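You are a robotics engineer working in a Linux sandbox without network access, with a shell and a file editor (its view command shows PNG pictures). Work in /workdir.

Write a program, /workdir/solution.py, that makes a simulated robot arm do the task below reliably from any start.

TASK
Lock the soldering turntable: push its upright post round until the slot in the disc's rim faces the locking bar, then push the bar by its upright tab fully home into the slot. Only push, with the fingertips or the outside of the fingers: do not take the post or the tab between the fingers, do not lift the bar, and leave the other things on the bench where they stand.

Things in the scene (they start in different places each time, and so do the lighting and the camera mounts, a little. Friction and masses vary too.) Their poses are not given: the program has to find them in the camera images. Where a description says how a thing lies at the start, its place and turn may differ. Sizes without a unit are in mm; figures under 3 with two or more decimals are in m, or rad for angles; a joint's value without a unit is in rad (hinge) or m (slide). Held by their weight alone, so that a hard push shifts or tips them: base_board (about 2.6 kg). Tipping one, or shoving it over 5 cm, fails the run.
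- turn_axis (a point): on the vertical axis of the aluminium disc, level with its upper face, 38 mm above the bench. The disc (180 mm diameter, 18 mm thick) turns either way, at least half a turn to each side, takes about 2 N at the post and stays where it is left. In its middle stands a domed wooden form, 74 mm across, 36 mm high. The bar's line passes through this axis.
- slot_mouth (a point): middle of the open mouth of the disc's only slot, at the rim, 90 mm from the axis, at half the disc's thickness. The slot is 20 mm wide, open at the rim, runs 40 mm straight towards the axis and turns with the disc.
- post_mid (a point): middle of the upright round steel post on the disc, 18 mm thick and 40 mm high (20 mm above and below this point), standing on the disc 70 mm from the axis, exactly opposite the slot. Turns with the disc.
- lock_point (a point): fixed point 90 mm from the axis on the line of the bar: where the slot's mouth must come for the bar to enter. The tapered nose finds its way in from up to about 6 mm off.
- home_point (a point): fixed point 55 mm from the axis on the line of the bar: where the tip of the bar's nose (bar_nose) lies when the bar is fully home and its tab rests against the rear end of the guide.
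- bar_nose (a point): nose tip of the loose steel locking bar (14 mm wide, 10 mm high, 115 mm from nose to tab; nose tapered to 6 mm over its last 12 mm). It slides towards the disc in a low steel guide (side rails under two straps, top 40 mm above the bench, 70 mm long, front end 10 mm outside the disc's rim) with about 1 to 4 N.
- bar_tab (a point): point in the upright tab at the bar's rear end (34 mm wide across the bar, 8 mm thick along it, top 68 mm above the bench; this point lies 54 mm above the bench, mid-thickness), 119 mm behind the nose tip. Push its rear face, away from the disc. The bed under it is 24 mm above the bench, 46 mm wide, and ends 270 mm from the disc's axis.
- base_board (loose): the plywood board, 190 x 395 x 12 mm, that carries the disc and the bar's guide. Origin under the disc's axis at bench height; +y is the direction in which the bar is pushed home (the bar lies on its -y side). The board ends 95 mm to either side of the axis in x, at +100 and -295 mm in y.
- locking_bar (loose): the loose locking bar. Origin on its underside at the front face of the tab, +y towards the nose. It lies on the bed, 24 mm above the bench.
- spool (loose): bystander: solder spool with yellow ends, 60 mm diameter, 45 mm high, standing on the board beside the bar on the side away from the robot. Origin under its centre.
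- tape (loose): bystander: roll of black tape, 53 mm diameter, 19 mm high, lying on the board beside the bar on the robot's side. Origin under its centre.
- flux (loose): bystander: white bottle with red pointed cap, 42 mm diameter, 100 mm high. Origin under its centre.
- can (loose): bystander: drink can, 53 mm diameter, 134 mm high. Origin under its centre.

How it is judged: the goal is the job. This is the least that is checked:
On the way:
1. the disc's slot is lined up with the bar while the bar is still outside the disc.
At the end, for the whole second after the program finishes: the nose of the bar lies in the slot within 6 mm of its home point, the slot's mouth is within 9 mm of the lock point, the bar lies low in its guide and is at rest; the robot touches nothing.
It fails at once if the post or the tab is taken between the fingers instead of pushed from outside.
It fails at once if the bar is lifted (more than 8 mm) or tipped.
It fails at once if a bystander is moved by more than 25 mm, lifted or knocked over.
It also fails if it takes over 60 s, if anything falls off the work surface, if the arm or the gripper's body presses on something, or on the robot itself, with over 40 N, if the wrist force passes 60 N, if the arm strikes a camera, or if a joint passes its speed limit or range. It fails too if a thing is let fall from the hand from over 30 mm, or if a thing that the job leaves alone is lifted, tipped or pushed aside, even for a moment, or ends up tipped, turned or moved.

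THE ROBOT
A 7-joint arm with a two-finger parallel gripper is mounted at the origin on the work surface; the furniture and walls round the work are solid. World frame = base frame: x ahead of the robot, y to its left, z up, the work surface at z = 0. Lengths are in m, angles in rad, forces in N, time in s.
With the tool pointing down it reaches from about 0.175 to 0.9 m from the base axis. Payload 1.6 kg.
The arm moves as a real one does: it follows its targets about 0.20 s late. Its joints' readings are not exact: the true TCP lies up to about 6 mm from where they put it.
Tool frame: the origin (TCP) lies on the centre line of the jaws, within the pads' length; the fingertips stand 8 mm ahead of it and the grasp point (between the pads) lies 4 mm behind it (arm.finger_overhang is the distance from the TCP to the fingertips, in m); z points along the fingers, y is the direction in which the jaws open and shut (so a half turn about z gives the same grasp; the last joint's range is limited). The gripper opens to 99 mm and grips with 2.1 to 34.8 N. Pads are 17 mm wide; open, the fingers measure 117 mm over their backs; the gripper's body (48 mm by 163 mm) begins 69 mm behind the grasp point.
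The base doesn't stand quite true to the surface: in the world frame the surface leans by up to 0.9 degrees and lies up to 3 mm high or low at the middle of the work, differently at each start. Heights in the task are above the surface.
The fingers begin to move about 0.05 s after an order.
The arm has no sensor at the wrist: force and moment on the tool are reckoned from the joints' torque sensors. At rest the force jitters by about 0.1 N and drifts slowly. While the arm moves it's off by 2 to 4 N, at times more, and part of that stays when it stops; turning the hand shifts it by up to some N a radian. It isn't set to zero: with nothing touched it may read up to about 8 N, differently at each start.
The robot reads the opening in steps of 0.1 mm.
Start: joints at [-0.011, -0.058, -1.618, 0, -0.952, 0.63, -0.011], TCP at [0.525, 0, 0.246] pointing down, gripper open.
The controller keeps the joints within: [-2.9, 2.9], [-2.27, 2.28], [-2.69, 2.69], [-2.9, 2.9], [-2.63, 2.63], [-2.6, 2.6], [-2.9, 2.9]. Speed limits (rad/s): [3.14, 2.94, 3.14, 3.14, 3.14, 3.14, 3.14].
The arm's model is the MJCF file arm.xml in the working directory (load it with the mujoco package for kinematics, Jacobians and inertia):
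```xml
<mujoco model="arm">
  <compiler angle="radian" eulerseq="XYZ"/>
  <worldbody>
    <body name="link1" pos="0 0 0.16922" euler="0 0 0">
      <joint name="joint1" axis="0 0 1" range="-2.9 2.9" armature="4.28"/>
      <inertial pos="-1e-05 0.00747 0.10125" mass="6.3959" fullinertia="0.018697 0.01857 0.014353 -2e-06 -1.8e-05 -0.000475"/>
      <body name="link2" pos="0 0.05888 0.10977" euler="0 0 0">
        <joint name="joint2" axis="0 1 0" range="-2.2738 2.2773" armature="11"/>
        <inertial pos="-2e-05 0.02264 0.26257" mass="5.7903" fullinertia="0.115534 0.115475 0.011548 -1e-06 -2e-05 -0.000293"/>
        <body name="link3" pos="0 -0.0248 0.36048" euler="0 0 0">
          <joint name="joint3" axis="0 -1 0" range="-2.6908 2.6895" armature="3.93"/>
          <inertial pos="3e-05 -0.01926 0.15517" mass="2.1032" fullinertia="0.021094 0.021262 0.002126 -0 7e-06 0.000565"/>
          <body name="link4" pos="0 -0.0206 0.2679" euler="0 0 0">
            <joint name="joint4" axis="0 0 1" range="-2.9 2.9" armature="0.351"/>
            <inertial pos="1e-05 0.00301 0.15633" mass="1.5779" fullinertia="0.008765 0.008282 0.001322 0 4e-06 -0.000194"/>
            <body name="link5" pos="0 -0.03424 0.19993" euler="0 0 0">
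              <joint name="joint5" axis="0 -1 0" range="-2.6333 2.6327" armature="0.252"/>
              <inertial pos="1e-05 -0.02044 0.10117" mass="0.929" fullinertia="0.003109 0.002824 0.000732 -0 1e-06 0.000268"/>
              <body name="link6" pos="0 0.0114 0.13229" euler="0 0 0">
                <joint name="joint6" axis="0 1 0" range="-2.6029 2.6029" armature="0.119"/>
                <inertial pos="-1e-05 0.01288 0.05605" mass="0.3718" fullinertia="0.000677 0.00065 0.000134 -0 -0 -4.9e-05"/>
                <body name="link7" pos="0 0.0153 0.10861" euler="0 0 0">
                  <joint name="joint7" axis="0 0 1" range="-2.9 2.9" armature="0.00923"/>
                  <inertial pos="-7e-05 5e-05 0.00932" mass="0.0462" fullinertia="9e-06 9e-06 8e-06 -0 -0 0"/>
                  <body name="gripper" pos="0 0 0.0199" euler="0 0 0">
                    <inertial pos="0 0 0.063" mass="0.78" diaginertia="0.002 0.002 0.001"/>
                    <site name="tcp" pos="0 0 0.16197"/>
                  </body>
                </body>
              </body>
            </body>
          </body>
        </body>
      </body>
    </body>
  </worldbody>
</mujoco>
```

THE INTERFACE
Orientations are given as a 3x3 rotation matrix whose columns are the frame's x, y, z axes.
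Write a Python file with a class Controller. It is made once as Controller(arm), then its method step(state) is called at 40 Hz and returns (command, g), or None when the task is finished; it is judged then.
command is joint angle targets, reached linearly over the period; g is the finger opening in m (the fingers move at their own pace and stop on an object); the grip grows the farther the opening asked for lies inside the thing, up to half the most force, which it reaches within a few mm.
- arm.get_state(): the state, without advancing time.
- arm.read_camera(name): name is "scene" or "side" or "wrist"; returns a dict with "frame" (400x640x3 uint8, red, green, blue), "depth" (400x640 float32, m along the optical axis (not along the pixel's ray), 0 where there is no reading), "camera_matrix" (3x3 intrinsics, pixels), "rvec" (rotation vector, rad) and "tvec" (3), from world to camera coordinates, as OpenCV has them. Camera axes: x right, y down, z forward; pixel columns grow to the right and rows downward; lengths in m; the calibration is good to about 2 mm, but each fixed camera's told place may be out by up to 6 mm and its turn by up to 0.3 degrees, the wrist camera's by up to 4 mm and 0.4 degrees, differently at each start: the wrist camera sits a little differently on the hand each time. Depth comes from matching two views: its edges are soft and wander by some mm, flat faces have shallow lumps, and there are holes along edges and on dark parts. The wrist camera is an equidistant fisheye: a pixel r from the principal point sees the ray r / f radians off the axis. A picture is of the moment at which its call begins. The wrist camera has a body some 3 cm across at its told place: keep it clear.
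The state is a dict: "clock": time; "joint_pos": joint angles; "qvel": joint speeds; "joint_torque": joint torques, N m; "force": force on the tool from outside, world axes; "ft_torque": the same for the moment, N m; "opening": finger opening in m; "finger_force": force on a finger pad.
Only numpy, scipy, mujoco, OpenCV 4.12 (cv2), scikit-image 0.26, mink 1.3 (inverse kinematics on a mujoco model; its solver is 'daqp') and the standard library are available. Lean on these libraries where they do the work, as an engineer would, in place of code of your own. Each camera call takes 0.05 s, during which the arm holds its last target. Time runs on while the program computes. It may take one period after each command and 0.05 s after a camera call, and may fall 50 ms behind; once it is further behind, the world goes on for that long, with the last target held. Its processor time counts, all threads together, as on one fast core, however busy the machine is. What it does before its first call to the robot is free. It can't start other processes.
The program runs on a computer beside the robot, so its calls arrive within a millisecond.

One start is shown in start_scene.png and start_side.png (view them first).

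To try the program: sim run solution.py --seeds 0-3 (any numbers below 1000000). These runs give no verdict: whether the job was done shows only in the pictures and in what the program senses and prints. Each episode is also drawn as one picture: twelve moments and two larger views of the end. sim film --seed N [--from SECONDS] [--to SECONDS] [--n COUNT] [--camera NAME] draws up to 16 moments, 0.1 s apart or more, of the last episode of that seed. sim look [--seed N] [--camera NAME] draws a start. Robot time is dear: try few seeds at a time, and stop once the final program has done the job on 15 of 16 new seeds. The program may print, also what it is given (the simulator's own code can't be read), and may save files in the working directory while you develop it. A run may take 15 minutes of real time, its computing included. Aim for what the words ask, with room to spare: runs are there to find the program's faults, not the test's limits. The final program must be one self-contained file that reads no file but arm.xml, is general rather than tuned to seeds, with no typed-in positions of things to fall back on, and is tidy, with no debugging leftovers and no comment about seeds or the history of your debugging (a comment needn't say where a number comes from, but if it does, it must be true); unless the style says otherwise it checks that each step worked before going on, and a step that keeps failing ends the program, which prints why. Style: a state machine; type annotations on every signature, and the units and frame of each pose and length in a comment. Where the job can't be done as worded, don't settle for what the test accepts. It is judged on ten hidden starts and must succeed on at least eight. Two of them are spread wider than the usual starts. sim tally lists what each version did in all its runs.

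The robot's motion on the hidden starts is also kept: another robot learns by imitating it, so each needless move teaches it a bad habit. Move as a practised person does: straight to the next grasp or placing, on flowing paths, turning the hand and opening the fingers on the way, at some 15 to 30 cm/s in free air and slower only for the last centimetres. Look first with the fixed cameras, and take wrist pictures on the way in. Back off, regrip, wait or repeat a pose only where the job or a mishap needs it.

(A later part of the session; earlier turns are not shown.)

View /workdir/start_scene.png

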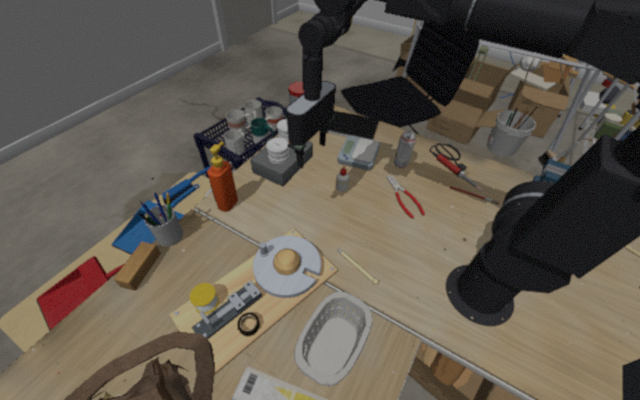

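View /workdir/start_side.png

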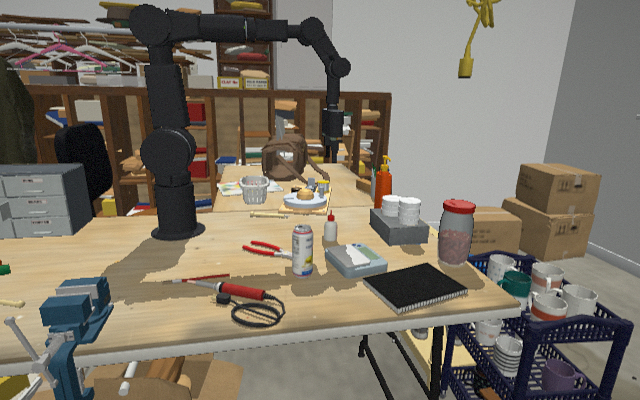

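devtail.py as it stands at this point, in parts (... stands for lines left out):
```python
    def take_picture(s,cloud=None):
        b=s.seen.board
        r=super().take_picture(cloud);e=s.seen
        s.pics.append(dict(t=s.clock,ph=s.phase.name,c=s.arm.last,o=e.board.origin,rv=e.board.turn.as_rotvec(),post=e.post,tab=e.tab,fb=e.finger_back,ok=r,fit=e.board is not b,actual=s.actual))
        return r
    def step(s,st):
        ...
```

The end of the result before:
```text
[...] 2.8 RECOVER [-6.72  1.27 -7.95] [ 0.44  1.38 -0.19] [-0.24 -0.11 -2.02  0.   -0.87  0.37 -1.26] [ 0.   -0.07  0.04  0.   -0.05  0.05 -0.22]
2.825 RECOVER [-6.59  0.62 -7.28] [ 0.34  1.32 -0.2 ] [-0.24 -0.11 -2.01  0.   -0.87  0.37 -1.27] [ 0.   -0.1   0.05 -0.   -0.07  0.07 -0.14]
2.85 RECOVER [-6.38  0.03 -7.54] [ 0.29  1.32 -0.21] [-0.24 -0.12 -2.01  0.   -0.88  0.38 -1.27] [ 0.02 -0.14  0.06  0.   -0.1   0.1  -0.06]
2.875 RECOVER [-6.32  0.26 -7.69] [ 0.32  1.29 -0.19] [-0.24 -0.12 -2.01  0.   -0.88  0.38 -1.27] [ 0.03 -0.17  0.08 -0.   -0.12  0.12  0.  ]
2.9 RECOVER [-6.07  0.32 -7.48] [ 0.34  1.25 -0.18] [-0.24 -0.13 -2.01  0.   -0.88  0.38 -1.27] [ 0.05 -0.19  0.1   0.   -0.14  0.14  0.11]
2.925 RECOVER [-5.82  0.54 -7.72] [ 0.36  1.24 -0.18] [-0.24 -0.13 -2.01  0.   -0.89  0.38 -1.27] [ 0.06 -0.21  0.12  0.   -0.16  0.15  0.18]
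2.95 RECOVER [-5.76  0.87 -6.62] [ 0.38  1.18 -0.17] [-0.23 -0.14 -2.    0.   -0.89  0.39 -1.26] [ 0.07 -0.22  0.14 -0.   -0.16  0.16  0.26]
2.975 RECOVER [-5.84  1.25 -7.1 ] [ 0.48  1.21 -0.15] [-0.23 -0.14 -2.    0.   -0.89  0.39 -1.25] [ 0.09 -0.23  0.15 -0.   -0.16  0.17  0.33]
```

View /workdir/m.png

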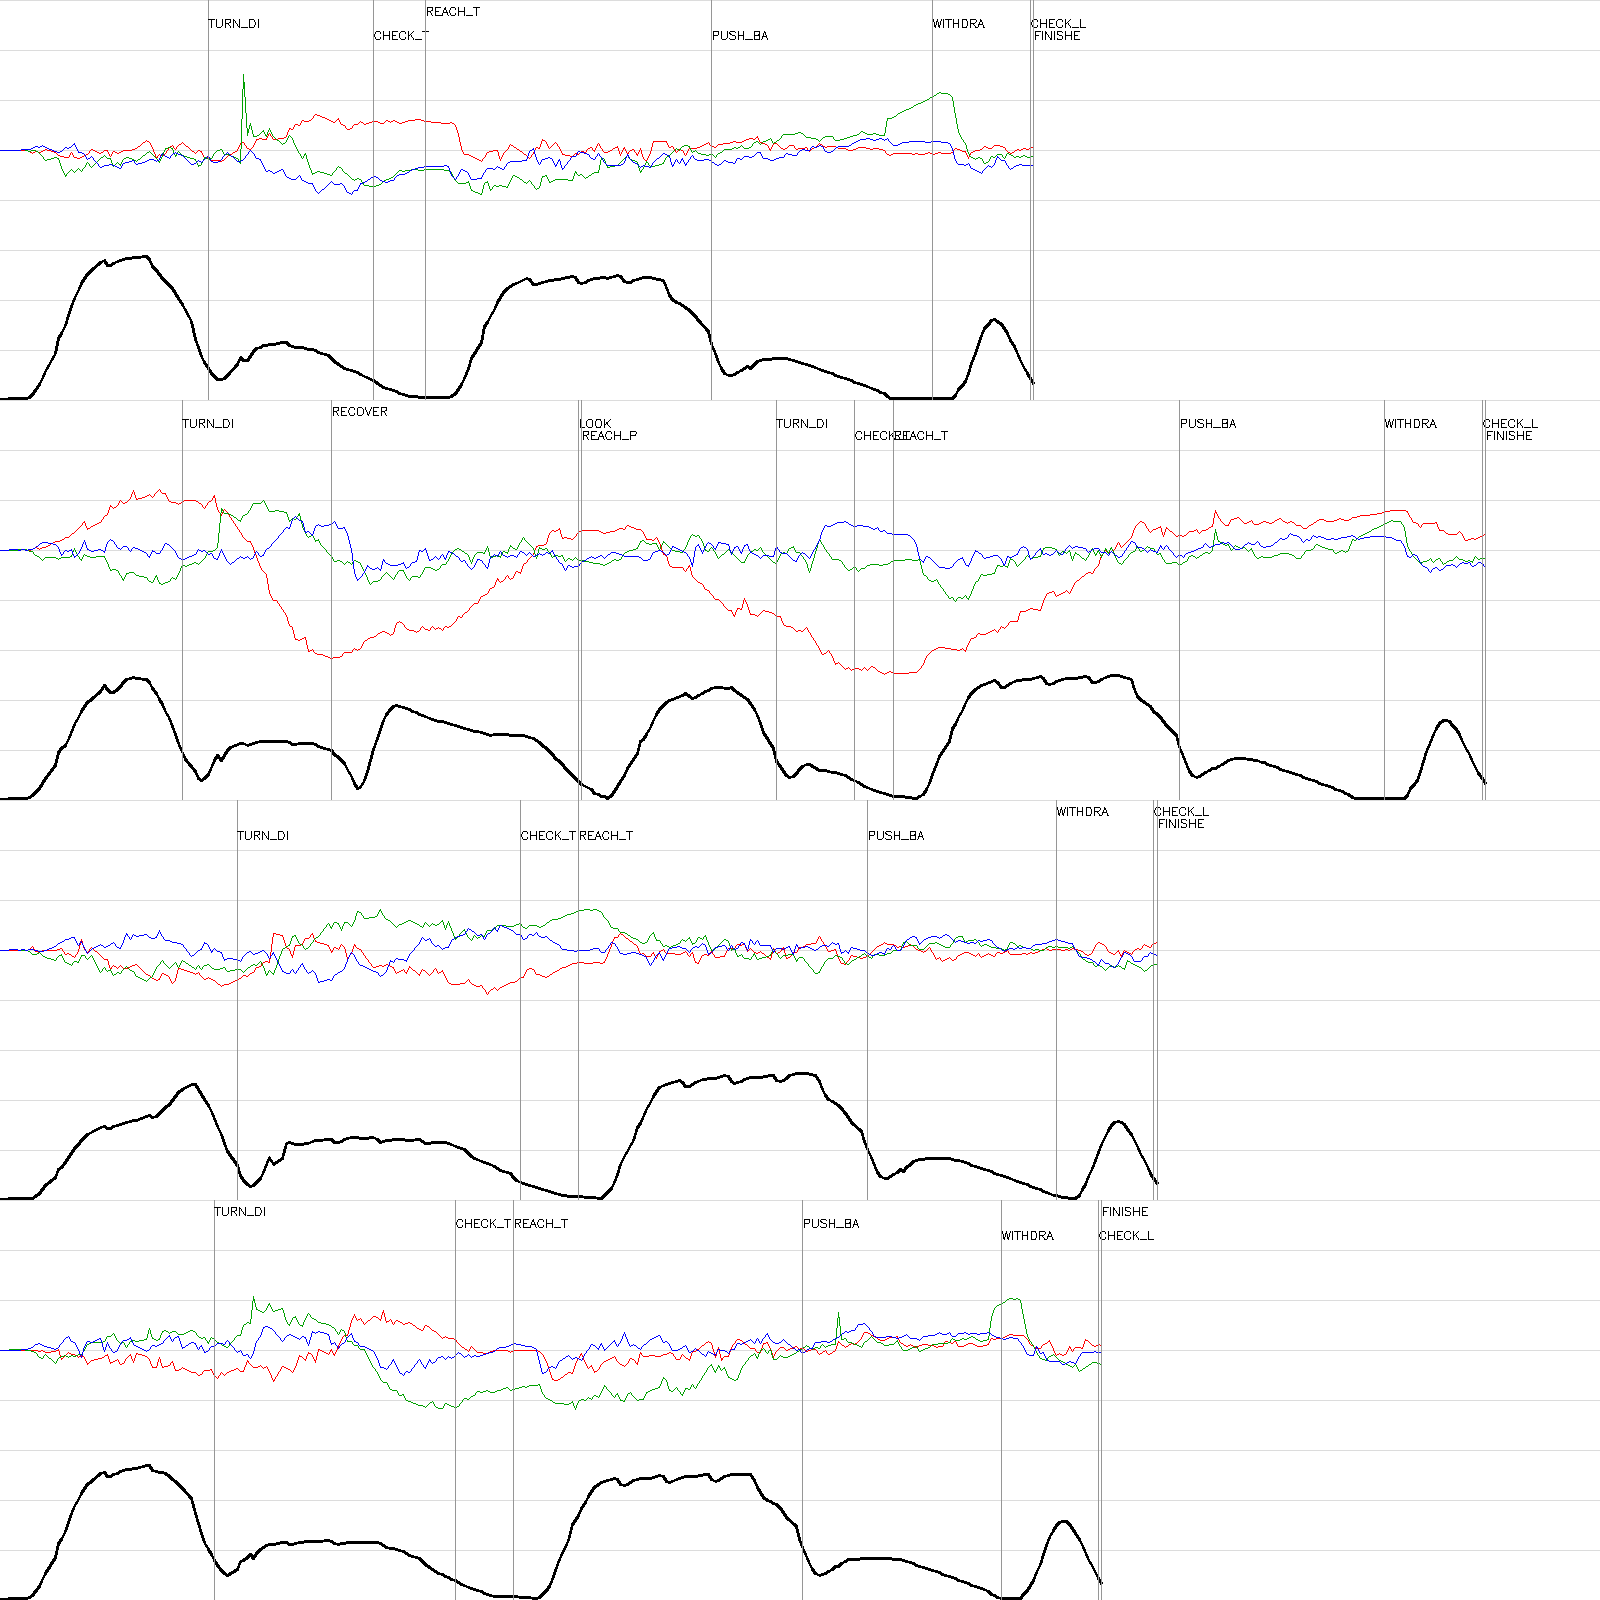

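```bash
cd /workdir; python - <<'E'
s=open('solution.py').read()
def R(a,b):
    global s
    assert s.count(a)==1,(s.count(a),a)
    s=s.replace(a,b)
R("from dataclasses","from collections import deque\nfrom dataclasses")
R("SLOT_INNER = 0.050\n","")
R('''things round the disc that stand high enough to meet the gripper's body."""''','''things round the fixture that stand high enough to meet the hand."""''')
R('''    tall = cloud.points[(points[:, 2] > 0.11) & (np.hypot(points[:, 0], points[:, 1]) < 0.22)]
    return tall[KDTree(tall).query_ball_point(tall, 0.008, return_length=True) >= 8]  # lone points are blur
''','''    near = (np.abs(points[:, 0]) < 0.2) & (points[:, 1] > -0.4) & (points[:, 1] < 0.2)
    tall = cloud.points[near & (points[:, 2] > POST_TOP + 0.01)]
    return tall[KDTree(tall).query_ball_point(tall, 0.008, return_length=True) >= 8]  # lone points are blur
''')
R("    finger_back: float  # from the TCP to the pushing face of the shut fingers, as the wrist camera sees it, m",
  "    skew: float  # how far along tool y the wrist camera sees things from where they are, m")
R("self.finger_back + share * (other.finger_back - self.finger_back))","self.skew + share * (other.skew - self.skew))")
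R('''FINGER_BACK = 0.009  # from the TCP to the back of a shut finger, m
BODY_MIDDLE, BODY_HALF = np.array([0.0, 0.0, -0.123]), np.array([0.024, 0.082, 0.05])  # gripper's body, m, tool
CAMERA_MIDDLE, CAMERA_RADIUS = np.array([-0.070, 0.008, -0.142]), 0.02  # wrist camera's body, m, tool
''','''FINGER_HALF = 0.0085  # half the thickness, and half the width, of the two shut fingertips, m
HAND_BOXES = (  # middle and half sizes, m, tool
    ((0.0, 0.0, -0.063), (0.018, 0.056, 0.010)),  # the fingers' carriages
    ((0.0, 0.0, -0.123), (0.024, 0.082, 0.050)),  # the gripper's body
    ((-0.070, 0.008, -0.142), (0.016, 0.016, 0.016)))  # the wrist camera
ROOM = 0.02  # wanted between these and anything else, m
''')
a=s.index("def clearance(");b=s.index("class Kinematics")
s=s[:a]+'''def clearance(pose: Array, obstacles: Array) -> float:
    """Least distance (m) from the hand above the fingers, at `pose`, to `obstacles` (m, world)."""
    points = tool_axes(pose).apply(obstacles - pose[:3], inverse=True)
    return min(np.linalg.norm(np.maximum(np.abs(points - middle) - half, 0.0), axis=1).min(initial=np.inf)
               for middle, half in HAND_BOXES)


def first_with_room(choices: Array, poses: Callable[[float], list[Array]], obstacles: Array) -> float:
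    """The first of `choices` whose `poses` keep clear of `obstacles` (m, world), or else the one that does best."""
    rooms = []
    for choice in choices:
        rooms.append(min(clearance(pose, obstacles) for pose in poses(choice)))
        if rooms[-1] >= ROOM:
            break
    return float(choices[np.argmax(rooms)])


'''+s[b:]
R('''    final: float  # m/s
''','''    final: float  # m/s
    creep: float = 0.0  # the last stretch, run at the final speed, m
''')
R("TURNING = Pace(0.11, 0.14, 0.01)","TURNING = Pace(0.11, 0.16, 0.015)")
R("SLIDING = Pace(0.08, 0.10, 0.01)","SLIDING = Pace(0.09, 0.14, 0.012, creep=0.006)")
R('''        braked = np.sqrt(self.pace.final ** 2 + 2 * self.pace.braking * max(self.remaining - self.speed * duration, 0))
''','''        to_brake = max(self.remaining - self.pace.creep - self.speed * duration, 0.0)
        braked = np.sqrt(self.pace.final ** 2 + 2 * self.pace.braking * to_brake)
''')
R("OVERTRAVEL, HOME_TOLERANCE = 0.002, 0.003  # of the bar, m","OVERTRAVEL, HOME_TOLERANCE = 0.007, 0.003  # of the bar, m")
R("= 16.0, 10.0, 4.0  # N","= 15.0, 10.0, 2.2  # N")
R('''        self.force, self.free_force = np.zeros(3), np.zeros(3)  # now and before the present contact, N, world
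''','''        self.forces: deque[Array] = deque(maxlen=12)  # the latest readings, N, world
        self.free_force = np.zeros(3)  # the reading before the push on the bar, N, world
''')
R('''        self.post_seen = self.tab_seen = False  # by''','''        self.skews: list[float] = []  # measurements of the estimate's skew, m
        self.post_seen = self.tab_seen = False  # by''')
R('''and its lean, rad
''','''and its lean, rad
        self.twist = 0.0  # of the finger's back from square to the tab, rad
''')
R('''        self.clock, self.force = state["clock"], np.array(state["force"])
''','''        self.clock = state["clock"]
        self.forces.append(np.array(state["force"]))
''')
R('''        self.free_force = self.force

''','''
''')
R('''        """Treats a large change of force as a mishap."""
        if np.linalg.norm(self.force - self.free_force) < BUMP_FORCE:
''','''        """Treats a sudden rise of force as a mishap; slow changes come from turning the hand."""
        forces = np.array(self.forces)
        if np.linalg.norm(np.median(forces[-3:], axis=0) - np.median(forces[:3], axis=0)) < BUMP_FORCE:
''')
R("np.arcsin((self.seen.finger_back + POST_RADIUS) / np.hypot(x, y))","np.arcsin(self.post_ahead(self.seen) / np.hypot(x, y))")
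a=s.index("    def post_pose(");b=s.index("    def at_cruise(")
s=s[:a]+'''    def post_side(self) -> float:
        """+1 if the post is pushed along tool +y, -1 if along tool -y."""
        return self.sense * np.cos(self.hand_turn)

    def post_ahead(self, estimate: Estimate) -> float:
        """From the TCP to the middle of the post that is being pushed (m)."""
        return FINGER_HALF + POST_RADIUS + self.post_side() * estimate.skew

    def post_pose(self, angle: float, lean: float, gap: float = 0.0) -> Array:
        """The pose with a finger's back to the post at `angle` (rad), `gap` (m) behind it on its orbit."""
        board, along = self.steered.board, angle - self.sense * gap / POST_ORBIT
        radius = POST_ORBIT + abs(lean) * (POST_TOP - POST_PUSH_HEIGHT - self.arm.finger_overhang)
        xy = on_orbit(along, radius) - on_orbit(along + self.sense * np.pi / 2, self.post_ahead(self.steered))
        place = board.to_world(np.append(xy, POST_PUSH_HEIGHT + self.arm.finger_overhang))
        return np.append(place, [board.heading + self.hand_turn + angle, lean])

    def bar_heading(self) -> float:
        """The heading (rad) nearest to straight ahead that turns a finger's back to the tab."""
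        return wrap(2 * self.steered.board.heading + np.pi) / 2

    def tab_pose(self, tab: float, twist: float, gap: float = 0.0) -> Array:
        """The pose with a finger, turned by `twist` (rad), `gap` (m) behind the tab at board y `tab` (m)."""
        board, heading = self.steered.board, self.bar_heading() + twist
        finger = FINGER_HALF * (np.cos(twist) + abs(np.sin(twist))) + self.steered.skew * np.sin(board.heading - heading)
        y = tab - TAB_HALF_THICKNESS - gap - finger
        return np.append(board.to_world(np.array([0.0, y, TAB_PUSH_HEIGHT + self.arm.finger_overhang])), [heading, 0.0])

'''+s[b:]
R("finger_back=FINGER_BACK)","skew=self.seen.skew if self.seen else 0.0)")
a=s.index("        inwards = 1.0");b=s.index("            return [start, raised(drop, 0.095)")
s=s[:a]+'''        inwards = 1.0 if half_turns % 2 else -1.0
        self.lean = first_with_room(
            inwards * np.linspace(0.0, 0.35, 6),
            lambda lean: [self.post_pose(angle, lean, DROP_GAP)]
            + [self.post_pose(along, lean) for along in np.linspace(angle, 0.0, 14)],
            self.obstacles)

        def controls() -> list[Array]:
            first = self.steered.post - self.sense * ENTRY_GAP / POST_ORBIT
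            drop, entry = self.post_pose(first, self.lean, DROP_GAP - ENTRY_GAP), self.post_pose(first, self.lean)
'''+s[b:]
R('''            self.nudges = 0
            self.begin_turn(self.steered.post - self.sense * ENTRY_GAP / POST_ORBIT, 0.0)
''','''            # A short turn leaves no time to measure the skew, so it stops early and is nudged on.
            early = 0.003 if abs(self.steered.post) < 0.5 and not self.skews else -0.0007  # m
            self.nudges = 0
            self.begin_turn(self.steered.post - self.sense * ENTRY_GAP / POST_ORBIT, -self.sense * early / POST_ORBIT)
''')
R('''        self.enter(Phase.TURN_DISC, Stroke(lambda distance: self.post_pose(first + self.sense * distance / POST_ORBIT),
                                           abs(last - first) * POST_ORBIT, TURNING, self.stroke.speed))
''','''        self.enter(Phase.TURN_DISC, Stroke(
            lambda distance: self.post_pose(first + self.sense * distance / POST_ORBIT, self.lean),
            abs(last - first) * POST_ORBIT, TURNING, self.stroke.speed))
''')
R("pictures measure where the finger's back is, and so where to stop.","pictures measure how far ahead it is, and so where to stop.")
R('''                self.seen = replace(self.seen, finger_back=self.seen.finger_back + 0.6 * lead)
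''','''                self.skews.append(self.seen.skew + self.post_side() * lead)
                self.seen = replace(self.seen, skew=float(np.mean(self.skews[-3:])))
''')
a=s.index("    def check_turn(");b=s.index("    def reach_tab(")
s=s[:a]+'''    def check_turn(self) -> None:
        """Looks at the post as the arm comes to rest, allowing for the bit that it still has to go."""
        if not self.arrived(0.0022):
            return
        if not self.take_picture():
            return self.mishap("the post is out of sight")
        to_come = max(self.sense * (self.last_angle - self.angle_at_finger()), 0.0)  # rad
        short = -self.sense * self.seen.post - 0.7 * to_come
        if short > TURN_AIM and self.nudges < 3:
            self.nudges += 1
            self.begin_turn(self.last_angle, self.last_angle + self.sense * short)
        elif abs(short) < TURN_TOLERANCE:
            self.begin_reach_tab()
        else:
            self.mishap(f"the slot is {1000 * abs(short) * DISC_RADIUS:.1f} mm off the bar's line")

    def begin_reach_tab(self) -> None:
        """Chooses the least twist of the hand that clears what stands behind the bar."""
        start, clear = self.target, self.backed_off()
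        self.twist = first_with_room(
            np.copysign(1.0, start[3] - self.bar_heading()) * np.array([0.0, 0.4, -0.4, 0.8, -0.8, 1.2, -1.2]),
            lambda twist: [self.tab_pose(self.steered.tab, twist, gap) for gap in (0.0, DROP_GAP)], self.obstacles)

        def controls() -> list[Array]:
            drop, entry = (self.tab_pose(self.steered.tab, self.twist, gap) for gap in (DROP_GAP, ENTRY_GAP))
            return [start, clear, self.at_cruise(clear), self.at_cruise(drop), raised(drop, 0.03), drop, entry]

        self.enter(Phase.REACH_TAB, Stroke.curve(controls, REACHING, 0.0))

'''+s[b:]
R('''        self.sliding_forces = []
        self.enter(Phase.PUSH_BAR, Stroke(lambda distance: self.tab_pose(first + distance),''','''        self.free_force, self.sliding_forces = np.median(list(self.forces)[-3:], axis=0), []
        self.enter(Phase.PUSH_BAR, Stroke(lambda distance: self.tab_pose(first + distance, self.twist),''')
a=s.index("        resistance = -board");b=s.index("            start, clear = self.target, self.backed_off()\n            controls = [start, clear, raised(clear, 0.02)")
s=s[:a]+'''        force = np.median(list(self.forces)[-3:], axis=0) - self.free_force
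        resistance = -board.turn.apply(force, inverse=True)[1]  # N
        home, here = board.from_world(np.array([self.tab_pose(TAB_HOME, self.twist)[:3], self.actual[:3]]))[:, 1]
        if home - here > 0.005:
            self.sliding_forces.append(resistance)
            if resistance > JAM_FORCE:
                self.mishap("the bar jammed")
        elif resistance > np.median(self.sliding_forces[-10:] or [0.0]) + SEAT_FORCE or self.arrived(0.001):
'''+s[b:]
R("or is a little past where it should.","or the finger is well past where it should be.")
open('solution.py','w').write(s)
E
sed -i 's/e.finger_back/e.skew/; s/lean=s.lean/lean=(s.lean,s.twist)/' devtail.py
cat > ob.py <<'E'
from t import *
from types import SimpleNamespace
# offline: move the fixture about in a real scene and see what lean/twist are chosen
d=pickle.load(open('data/c003.pkl','rb'));cl=DepthCamera(A(d),'scene').read();b,p=find_fixture(cl)
c=Controller(SimpleNamespace(finger_overhang=.008));c.target=np.array([.525,0,.246,0,0])
for x,y,h in [(.535,.145,-93),(.56,.11,-100),(.58,.11,-100),(.60,.11,-100),(.60,-.05,-100),(.5,.16,-75),(.47,.17,-85),(.52,.17,-92),(.45,-.08,-115)]:
    B=Board(np.array([x,y,0.]),Rotation.from_euler('z',h-90,degrees=True));t0=time.process_time()
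    c.obstacles=find_obstacles(cl,B);c.seen=c.steered=Estimate(B,2.4,-.243,0.);c.begin_reach_post();t1=time.process_time();c.begin_reach_tab();t2=time.process_time()
    print(x,y,h,len(c.obstacles),'lean',c.lean,[round(min(clearance(c.post_pose(a,l),c.obstacles) for a in np.linspace(2.4,0,30)),3) for l in (0,c.lean)],'twist',c.twist,[round(clearance(c.tab_pose(-.243,w,.02),c.obstacles),3) for w in (0,c.twist)],round(t1-t0,3),round(t2-t1,3))
E
python ob.py; cat solution.py devtail.py > dev.py;  for s in 0 2 1 6; do sim run dev.py --seeds $s-$s; done; python pl.py 4 5 6 7; python - <<'E'
from rep import *
for k in (4,5,6,7):rep(k,False)
E
```

View /workdir/m.png

```text
0.535 0.145 -93 545 lean -0.0 [np.float64(0.134), np.float64(0.134)] twist 0.0 [np.float64(0.079), np.float64(0.079)] 0.004 0.0
0.56 0.11 -100 1053 lean -0.0 [np.float64(0.028), np.float64(0.028)] twist 0.0 [np.float64(0.121), np.float64(0.121)] 0.004 0.0
0.58 0.11 -100 1000 lean -0.13999999999999999 [np.float64(0.009), np.float64(0.028)] twist 0.0 [np.float64(0.096), np.float64(0.096)] 0.008 0.0
0.6 0.11 -100 979 lean -0.35 [np.float64(0.0), np.float64(0.016)] twist 0.0 [np.float64(0.078), np.float64(0.078)] 0.01 0.0
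0.6 -0.05 -100 1013 lean -0.0 [np.float64(0.0), np.float64(0.0)] twist 0.0 [np.float64(0.055), np.float64(0.055)] 0.011 0.0
0.5 0.16 -75 722 lean -0.0 [np.float64(0.214), np.float64(0.214)] twist 0.4 [np.float64(0.015), np.float64(0.021)] 0.004 0.001
0.47 0.17 -85 1133 lean -0.0 [np.float64(0.2), np.float64(0.2)] twist -0.8 [np.float64(0.005), np.float64(0.021)] 0.005 0.001
0.52 0.17 -92 1410 lean -0.0 [np.float64(0.213), np.float64(0.213)] twist 0.0 [np.float64(0.033), np.float64(0.033)] 0.006 0.0
0.45 -0.08 -115 545 lean -0.0 [np.float64(0.186), np.float64(0.186)] twist 0.0 [np.float64(0.088), np.float64(0.088)] 0.003 0.0
seed 0: ran (8.6 s)
  peaks (forces smoothed over 0.04 s; joint_speed as a share of its limit): {'wrist_N': 6.06, 'joint_speed': 0.62}
  printed:
    Locked: the tab is seen 0.2 mm from home.
    log 4
seed 0 drawn, picture: /workdir/pics/film_14_0.png
1 run
seed 2: ran (9.77 s)
  peaks (forces smoothed over 0.04 s; joint_speed as a share of its limit): {'wrist_N': 6.17, 'joint_speed': 0.63}
  printed:
    Locked: the tab is seen 1.4 mm from home.
    log 5
seed 2 drawn, picture: /workdir/pics/film_15_2.png
1 run
seed 1: ran (9.4 s)
  peaks (forces smoothed over 0.04 s; joint_speed as a share of its limit): {'wrist_N': 6.0, 'joint_speed': 0.48}
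  printed:
    Locked: the tab is seen 1.1 mm from home.
    log 6
seed 1 drawn, picture: /workdir/pics/film_16_1.png
1 run
seed 6: ran (8.25 s)
  peaks (forces smoothed over 0.04 s; joint_speed as a share of its limit): {'wrist_N': 5.33, 'joint_speed': 0.56}
  printed:
    Locked: the tab is seen 1.2 mm from home.
    log 7
seed 6 drawn, picture: /workdir/pics/film_17_6.png
1 run
== run 4 lean (0.0, 0.0) max cpu 0.024305770000000004
0.00 LOOK       fit=1 post=1 o=[491.1 -50.7   5.6] hd=-108.94 post=-97.8 tab=-226.2 fb=0.0 tcp=[-15.4 -61.4 239.6] -0
0.35 REACH_POST fit=1 post=1 o=[491.  -50.9   5.6] hd=-108.99 post=-97.7 tab=-226.6 fb=0.0 tcp=[-13.6 -61.  236.8] -1
0.70 REACH_POST fit=1 post=1 o=[491.1 -49.9   5.7] hd=-109.01 post=-97.7 tab=-226.6 fb=0.0 tcp=[ 17.5 -53.2 197.4] -15
1.05 REACH_POST fit=1 post=1 o=[491.3 -48.7   6. ] hd=-108.93 post=-98.1 tab=-225.8 fb=0.0 tcp=[ 52.3 -44.5 123.3] -30
1.40 TURN_DISC  fit=1 post=1 o=[491.1 -48.4   6.1] hd=-109.00 post=-97.5 tab=-225.8 fb=0.0 tcp=[ 61.5 -37.3  68.7] -32
1.75 TURN_DISC  fit=1 post=1 o=[490.5 -49.7   6.2] hd=-108.97 post=-84.2 tab=-225.6 fb=0.0 tcp=[ 70.  -11.3  64.8] -12
2.10 TURN_DISC  fit=1 post=1 o=[490.6 -51.6   6. ] hd=-108.94 post=-54.0 tab=-225.6 fb=-0.8 tcp=[66.5 25.6 64.6] 19
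2.45 TURN_DISC  fit=1 post=1 o=[491.3 -53.1   5.7] hd=-109.05 post=-24.4 tab=-225.6 fb=-0.9 tcp=[45.2 55.1 64.5] 49
3.00 CHECK_TURN fit=1 post=1 o=[492.2 -53.8   5.4] hd=-109.00 post=-2.1 tab=-225.6 fb=-0.9 tcp=[20.6 69.  64. ] 71
3.35 REACH_TAB  fit=1 post=1 o=[492.2 -53.7   5.5] hd=-109.03 post=-1.8 tab=-225.6 fb=-0.9 tcp=[22.8 69.8 70. ] 71
3.70 REACH_TAB  fit=1 post=1 o=[492.2 -53.3   5.8] hd=-109.00 post=0.0 tab=-225.6 fb=-0.9 tcp=[ 24.1  26.  108.9] 59
4.05 REACH_TAB  fit=1 post=0 o=[492.5 -52.3   5.9] hd=-109.03 post=0.0 tab=-225.8 fb=-0.9 tcp=[ 17.7 -53.3 122.4] 37
4.40 REACH_TAB  fit=1 post=0 o=[493.  -50.7   5.5] hd=-108.98 post=0.0 tab=-226.7 fb=-0.9 tcp=[   9.7 -135.3  124.3] 14
4.75 REACH_TAB  fit=1 post=1 o=[493.6 -49.2   4.5] hd=-108.96 post=-1.5 tab=-228.1 fb=-0.9 tcp=[   1.7 -218.1  116. ] -8
5.10 REACH_TAB  fit=1 post=0 o=[494.4 -48.8   4. ] hd=-108.88 post=-1.5 tab=-229.5 fb=-0.9 tcp=[  -0.6 -256.2   67.6] -18
7.25 CHECK_LOCK fit=1 post=1 o=[493.6 -48.7   4.5] hd=-108.93 post=-1.3 tab=-173.8 fb=-0.9 tcp=[  -1.3 -195.5  101.7] -19
== run 5 lean (0.0, 0.0) max cpu 0.023005748999999964
0.00 LOOK       fit=1 post=1 o=[538.2  22.8   2.4] hd=-107.11 post=-154.2 tab=-236.7 fb=0.0 tcp=[  4.6  24.8 243.5] 0
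0.35 REACH_POST fit=1 post=1 o=[537.9  22.8   2.5] hd=-107.24 post=-154.0 tab=-236.6 fb=0.0 tcp=[  4.1  23.2 242.5] -2
0.70 REACH_POST fit=1 post=1 o=[538.2  24.5   2.5] hd=-107.06 post=-154.1 tab=-237.1 fb=0.0 tcp=[  1.1   0.2 220.2] -24
1.05 REACH_POST fit=1 post=0 o=[539.6  27.2   2.5] hd=-107.14 post=-154.1 tab=-236.3 fb=0.0 tcp=[ -2.2 -36.3 179.2] -58
1.40 REACH_POST fit=1 post=1 o=[541.2  29.    2.2] hd=-107.16 post=-154.0 tab=-236.3 fb=0.0 tcp=[ -4.9 -66.  118.5] -83
1.75 TURN_DISC  fit=1 post=1 o=[541.6  29.5   2. ] hd=-106.89 post=-154.1 tab=-236.3 fb=0.0 tcp=[  4.4 -69.5  68.5] -86
2.10 TURN_DISC  fit=1 post=1 o=[540.5  29.2   2.3] hd=-106.94 post=-142.3 tab=-236.3 fb=0.0 tcp=[ 28.9 -65.   65.4] -66
2.45 TURN_DISC  fit=1 post=1 o=[539.   27.6   2.5] hd=-107.09 post=-111.8 tab=-235.7 fb=0.6 tcp=[ 58.1 -41.4  65.3] -35
2.80 TURN_DISC  fit=1 post=1 o=[538.5  25.6   2.6] hd=-106.96 post=-80.0 tab=-235.5 fb=0.6 tcp=[71.2 -4.6 65.2] -3
3.15 TURN_DISC  fit=1 post=1 o=[539.   23.2   2.5] hd=-106.94 post=-48.9 tab=-235.5 fb=0.6 tcp=[63.6 32.8 65.1] 28
3.50 TURN_DISC  fit=1 post=1 o=[540.1  21.7   2.3] hd=-107.13 post=-20.1 tab=-235.5 fb=0.5 tcp=[40.  59.1 65. ] 56
4.00 CHECK_TURN fit=1 post=1 o=[541.1  21.2   2. ] hd=-107.12 post=-1.6 tab=-235.5 fb=0.4 tcp=[19.  68.7 65. ] 73
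4.35 REACH_TAB  fit=1 post=1 o=[541.1  21.2   2.1] hd=-107.07 post=-1.2 tab=-235.5 fb=0.4 tcp=[21.9 69.2 69.9] 73
4.70 REACH_TAB  fit=1 post=1 o=[541.   21.5   2.4] hd=-107.19 post=0.5 tab=-235.5 fb=0.4 tcp=[ 22.6  24.9 109. ] 61
5.05 REACH_TAB  fit=1 post=0 o=[541.   23.3   2.6] hd=-107.08 post=0.5 tab=-234.2 fb=0.4 tcp=[ 16.  -53.8 122.3] 40
5.40 REACH_TAB  fit=1 post=0 o=[540.5  25.    2.7] hd=-107.13 post=0.5 tab=-235.9 fb=0.4 tcp=[   8.3 -135.8  124.3] 17
5.75 REACH_TAB  fit=1 post=1 o=[540.8  27.2   2.8] hd=-107.02 post=0.4 tab=-236.8 fb=0.4 tcp=[   1.3 -218.7  116.8] -5
6.10 REACH_TAB  fit=1 post=0 o=[541.1  28.8   2.7] hd=-107.14 post=0.4 tab=-238.0 fb=0.4 tcp=[  -0.2 -262.6   70.4] -16
8.43 CHECK_LOCK fit=1 post=1 o=[541.1  27.7   2.6] hd=-107.09 post=-0.8 tab=-172.6 fb=0.4 tcp=[  -0.7 -194.   102.3] -17
== run 6 lean (-0.0, -0.0) max cpu 0.01887312699999999
0.00 LOOK       fit=1 post=1 o=[523.2 104.2   4.7] hd=-82.35 post=129.5 tab=-220.0 fb=0.0 tcp=[ 15.  105.1 240.3] 0
0.35 REACH_POST fit=1 post=1 o=[523.1 104.6   4.7] hd=-82.34 post=129.0 tab=-219.7 fb=0.0 tcp=[ 14.1 102.6 239.2] 1
0.70 REACH_POST fit=1 post=1 o=[523.4 104.6   4.8] hd=-82.31 post=129.9 tab=-220.2 fb=0.0 tcp=[  3.9  57.3 216.5] 15
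1.05 REACH_POST fit=1 post=1 o=[524.1 104.4   4.7] hd=-82.35 post=130.9 tab=-220.0 fb=0.0 tcp=[-11.2 -13.5 175.7] 36
1.40 REACH_POST fit=1 post=1 o=[525.1 104.6   4.5] hd=-82.14 post=131.1 tab=-219.4 fb=0.0 tcp=[-21.4 -63.7 113.2] 51
1.75 TURN_DISC  fit=1 post=1 o=[525.3 104.9   4.3] hd=-82.16 post=131.1 tab=-219.1 fb=0.0 tcp=[-30.5 -63.7  67.9] 53
2.10 TURN_DISC  fit=1 post=1 o=[525.4 105.4   4.2] hd=-82.32 post=117.4 tab=-218.9 fb=0.0 tcp=[-55.7 -44.7  65.3] 32
2.45 TURN_DISC  fit=1 post=1 o=[526.3 105.8   4.2] hd=-82.24 post=84.4 tab=-219.8 fb=3.4 tcp=[-70.5  -7.3  65.2] 1
2.80 TURN_DISC  fit=1 post=1 o=[526.9 105.9   3.6] hd=-82.19 post=52.3 tab=-219.8 fb=3.4 tcp=[-64.6  31.5  65.3] -31
3.15 TURN_DISC  fit=1 post=1 o=[528.2 105.2   4.3] hd=-82.48 post=24.0 tab=-219.8 fb=3.2 tcp=[-41.3  57.7  65.4] -61
3.85 CHECK_TURN fit=1 post=1 o=[528.9 104.4   4.6] hd=-82.55 post=0.7 tab=-219.8 fb=3.2 tcp=[-15.3  69.   64.6] -83
4.20 REACH_TAB  fit=1 post=1 o=[528.8 104.4   4.6] hd=-82.61 post=0.4 tab=-219.8 fb=3.2 tcp=[-15.5  68.6  68.8] -83
4.55 REACH_TAB  fit=1 post=1 o=[528.8 105.7   4.3] hd=-82.07 post=0.2 tab=-219.8 fb=3.2 tcp=[-21.8  27.  108.2] -70
4.90 REACH_TAB  fit=1 post=1 o=[528.5 107.5   4.1] hd=-82.14 post=0.6 tab=-219.8 fb=3.2 tcp=[-15.6 -50.6 123. ] -48
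5.25 REACH_TAB  fit=1 post=1 o=[528.2 109.5   4. ] hd=-82.25 post=0.1 tab=-219.4 fb=3.2 tcp=[  -8.1 -131.7  124.3] -24
5.60 REACH_TAB  fit=1 post=1 o=[527.5 110.4   3.7] hd=-82.32 post=0.6 tab=-220.7 fb=3.2 tcp=[  -2.6 -213.8  113.7] -2
5.95 REACH_TAB  fit=1 post=0 o=[527.5 110.9   3.4] hd=-82.17 post=0.6 tab=-223.0 fb=3.2 tcp=[   0.  -244.5   62.8] 7
8.05 CHECK_LOCK fit=1 post=1 o=[527. 110.   4.] hd=-82.27 post=0.3 tab=-172.9 fb=3.2 tcp=[  -0.4 -190.4  101.9] 8
== run 7 lean (0.0, 0.0) max cpu 0.016568407000000063
0.00 LOOK       fit=1 post=1 o=[508.1  59.    8.9] hd=-98.80 post=-51.2 tab=-224.7 fb=0.0 tcp=[-23.4  56.2 237.1] -0
0.35 REACH_POST fit=1 post=1 o=[508.3  59.3   8.9] hd=-98.85 post=-50.8 tab=-223.9 fb=0.0 tcp=[-21.1  55.3 234.4] 1
0.70 REACH_POST fit=1 post=1 o=[508.8  59.7   9. ] hd=-98.71 post=-51.5 tab=-224.8 fb=0.0 tcp=[ 18.8  36.9 199.6] 11
1.05 REACH_POST fit=1 post=1 o=[509.3  60.9   9. ] hd=-98.77 post=-51.7 tab=-223.4 fb=0.0 tcp=[ 66.   14.9 131.4] 23
1.40 TURN_DISC  fit=1 post=1 o=[509.5  61.2   8.8] hd=-98.66 post=-51.6 tab=-223.4 fb=0.0 tcp=[70.9 16.9 72. ] 25
1.75 TURN_DISC  fit=1 post=1 o=[509.7  60.9   8.6] hd=-98.61 post=-43.0 tab=-223.4 fb=0.0 tcp=[61.1 38.5 65. ] 39
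2.10 TURN_DISC  fit=1 post=1 o=[510.1  60.5   8.4] hd=-98.73 post=-16.5 tab=-223.4 fb=-1.0 tcp=[37.5 61.6 64.4] 65
2.52 CHECK_TURN fit=1 post=1 o=[510.3  60.4   8.2] hd=-98.78 post=-1.0 tab=-223.4 fb=-1.0 tcp=[19.8 69.5 64.2] 81
2.88 REACH_TAB  fit=1 post=1 o=[510.3  60.4   8.2] hd=-98.73 post=-1.2 tab=-223.4 fb=-1.0 tcp=[22.1 69.9 69.9] 81
3.23 REACH_TAB  fit=1 post=1 o=[510.7  60.5   8.8] hd=-98.72 post=0.8 tab=-223.4 fb=-1.0 tcp=[ 24.1  26.2 109. ] 69
3.58 REACH_TAB  fit=1 post=0 o=[511.6  61.7   8.9] hd=-98.63 post=0.8 tab=-222.9 fb=-1.0 tcp=[ 18.5 -52.7 122.4] 47
3.92 REACH_TAB  fit=1 post=0 o=[512.   62.6   8.8] hd=-98.74 post=0.8 tab=-223.6 fb=-1.0 tcp=[  11.5 -134.6  124.1] 24
4.28 REACH_TAB  fit=1 post=1 o=[512.6  63.8   8.4] hd=-98.77 post=-0.7 tab=-225.1 fb=-1.0 tcp=[   3.8 -216.9  115.2] 2
4.62 REACH_TAB  fit=1 post=0 o=[513.3  65.3   7.9] hd=-98.74 post=-0.7 tab=-225.0 fb=-1.0 tcp=[   0.7 -252.3   66.5] -8
6.90 CHECK_LOCK fit=1 post=1 o=[512.4  63.6   8.2] hd=-98.61 post=-1.1 tab=-172.8 fb=-1.0 tcp=[  -1.3 -194.4  102. ] -9
```

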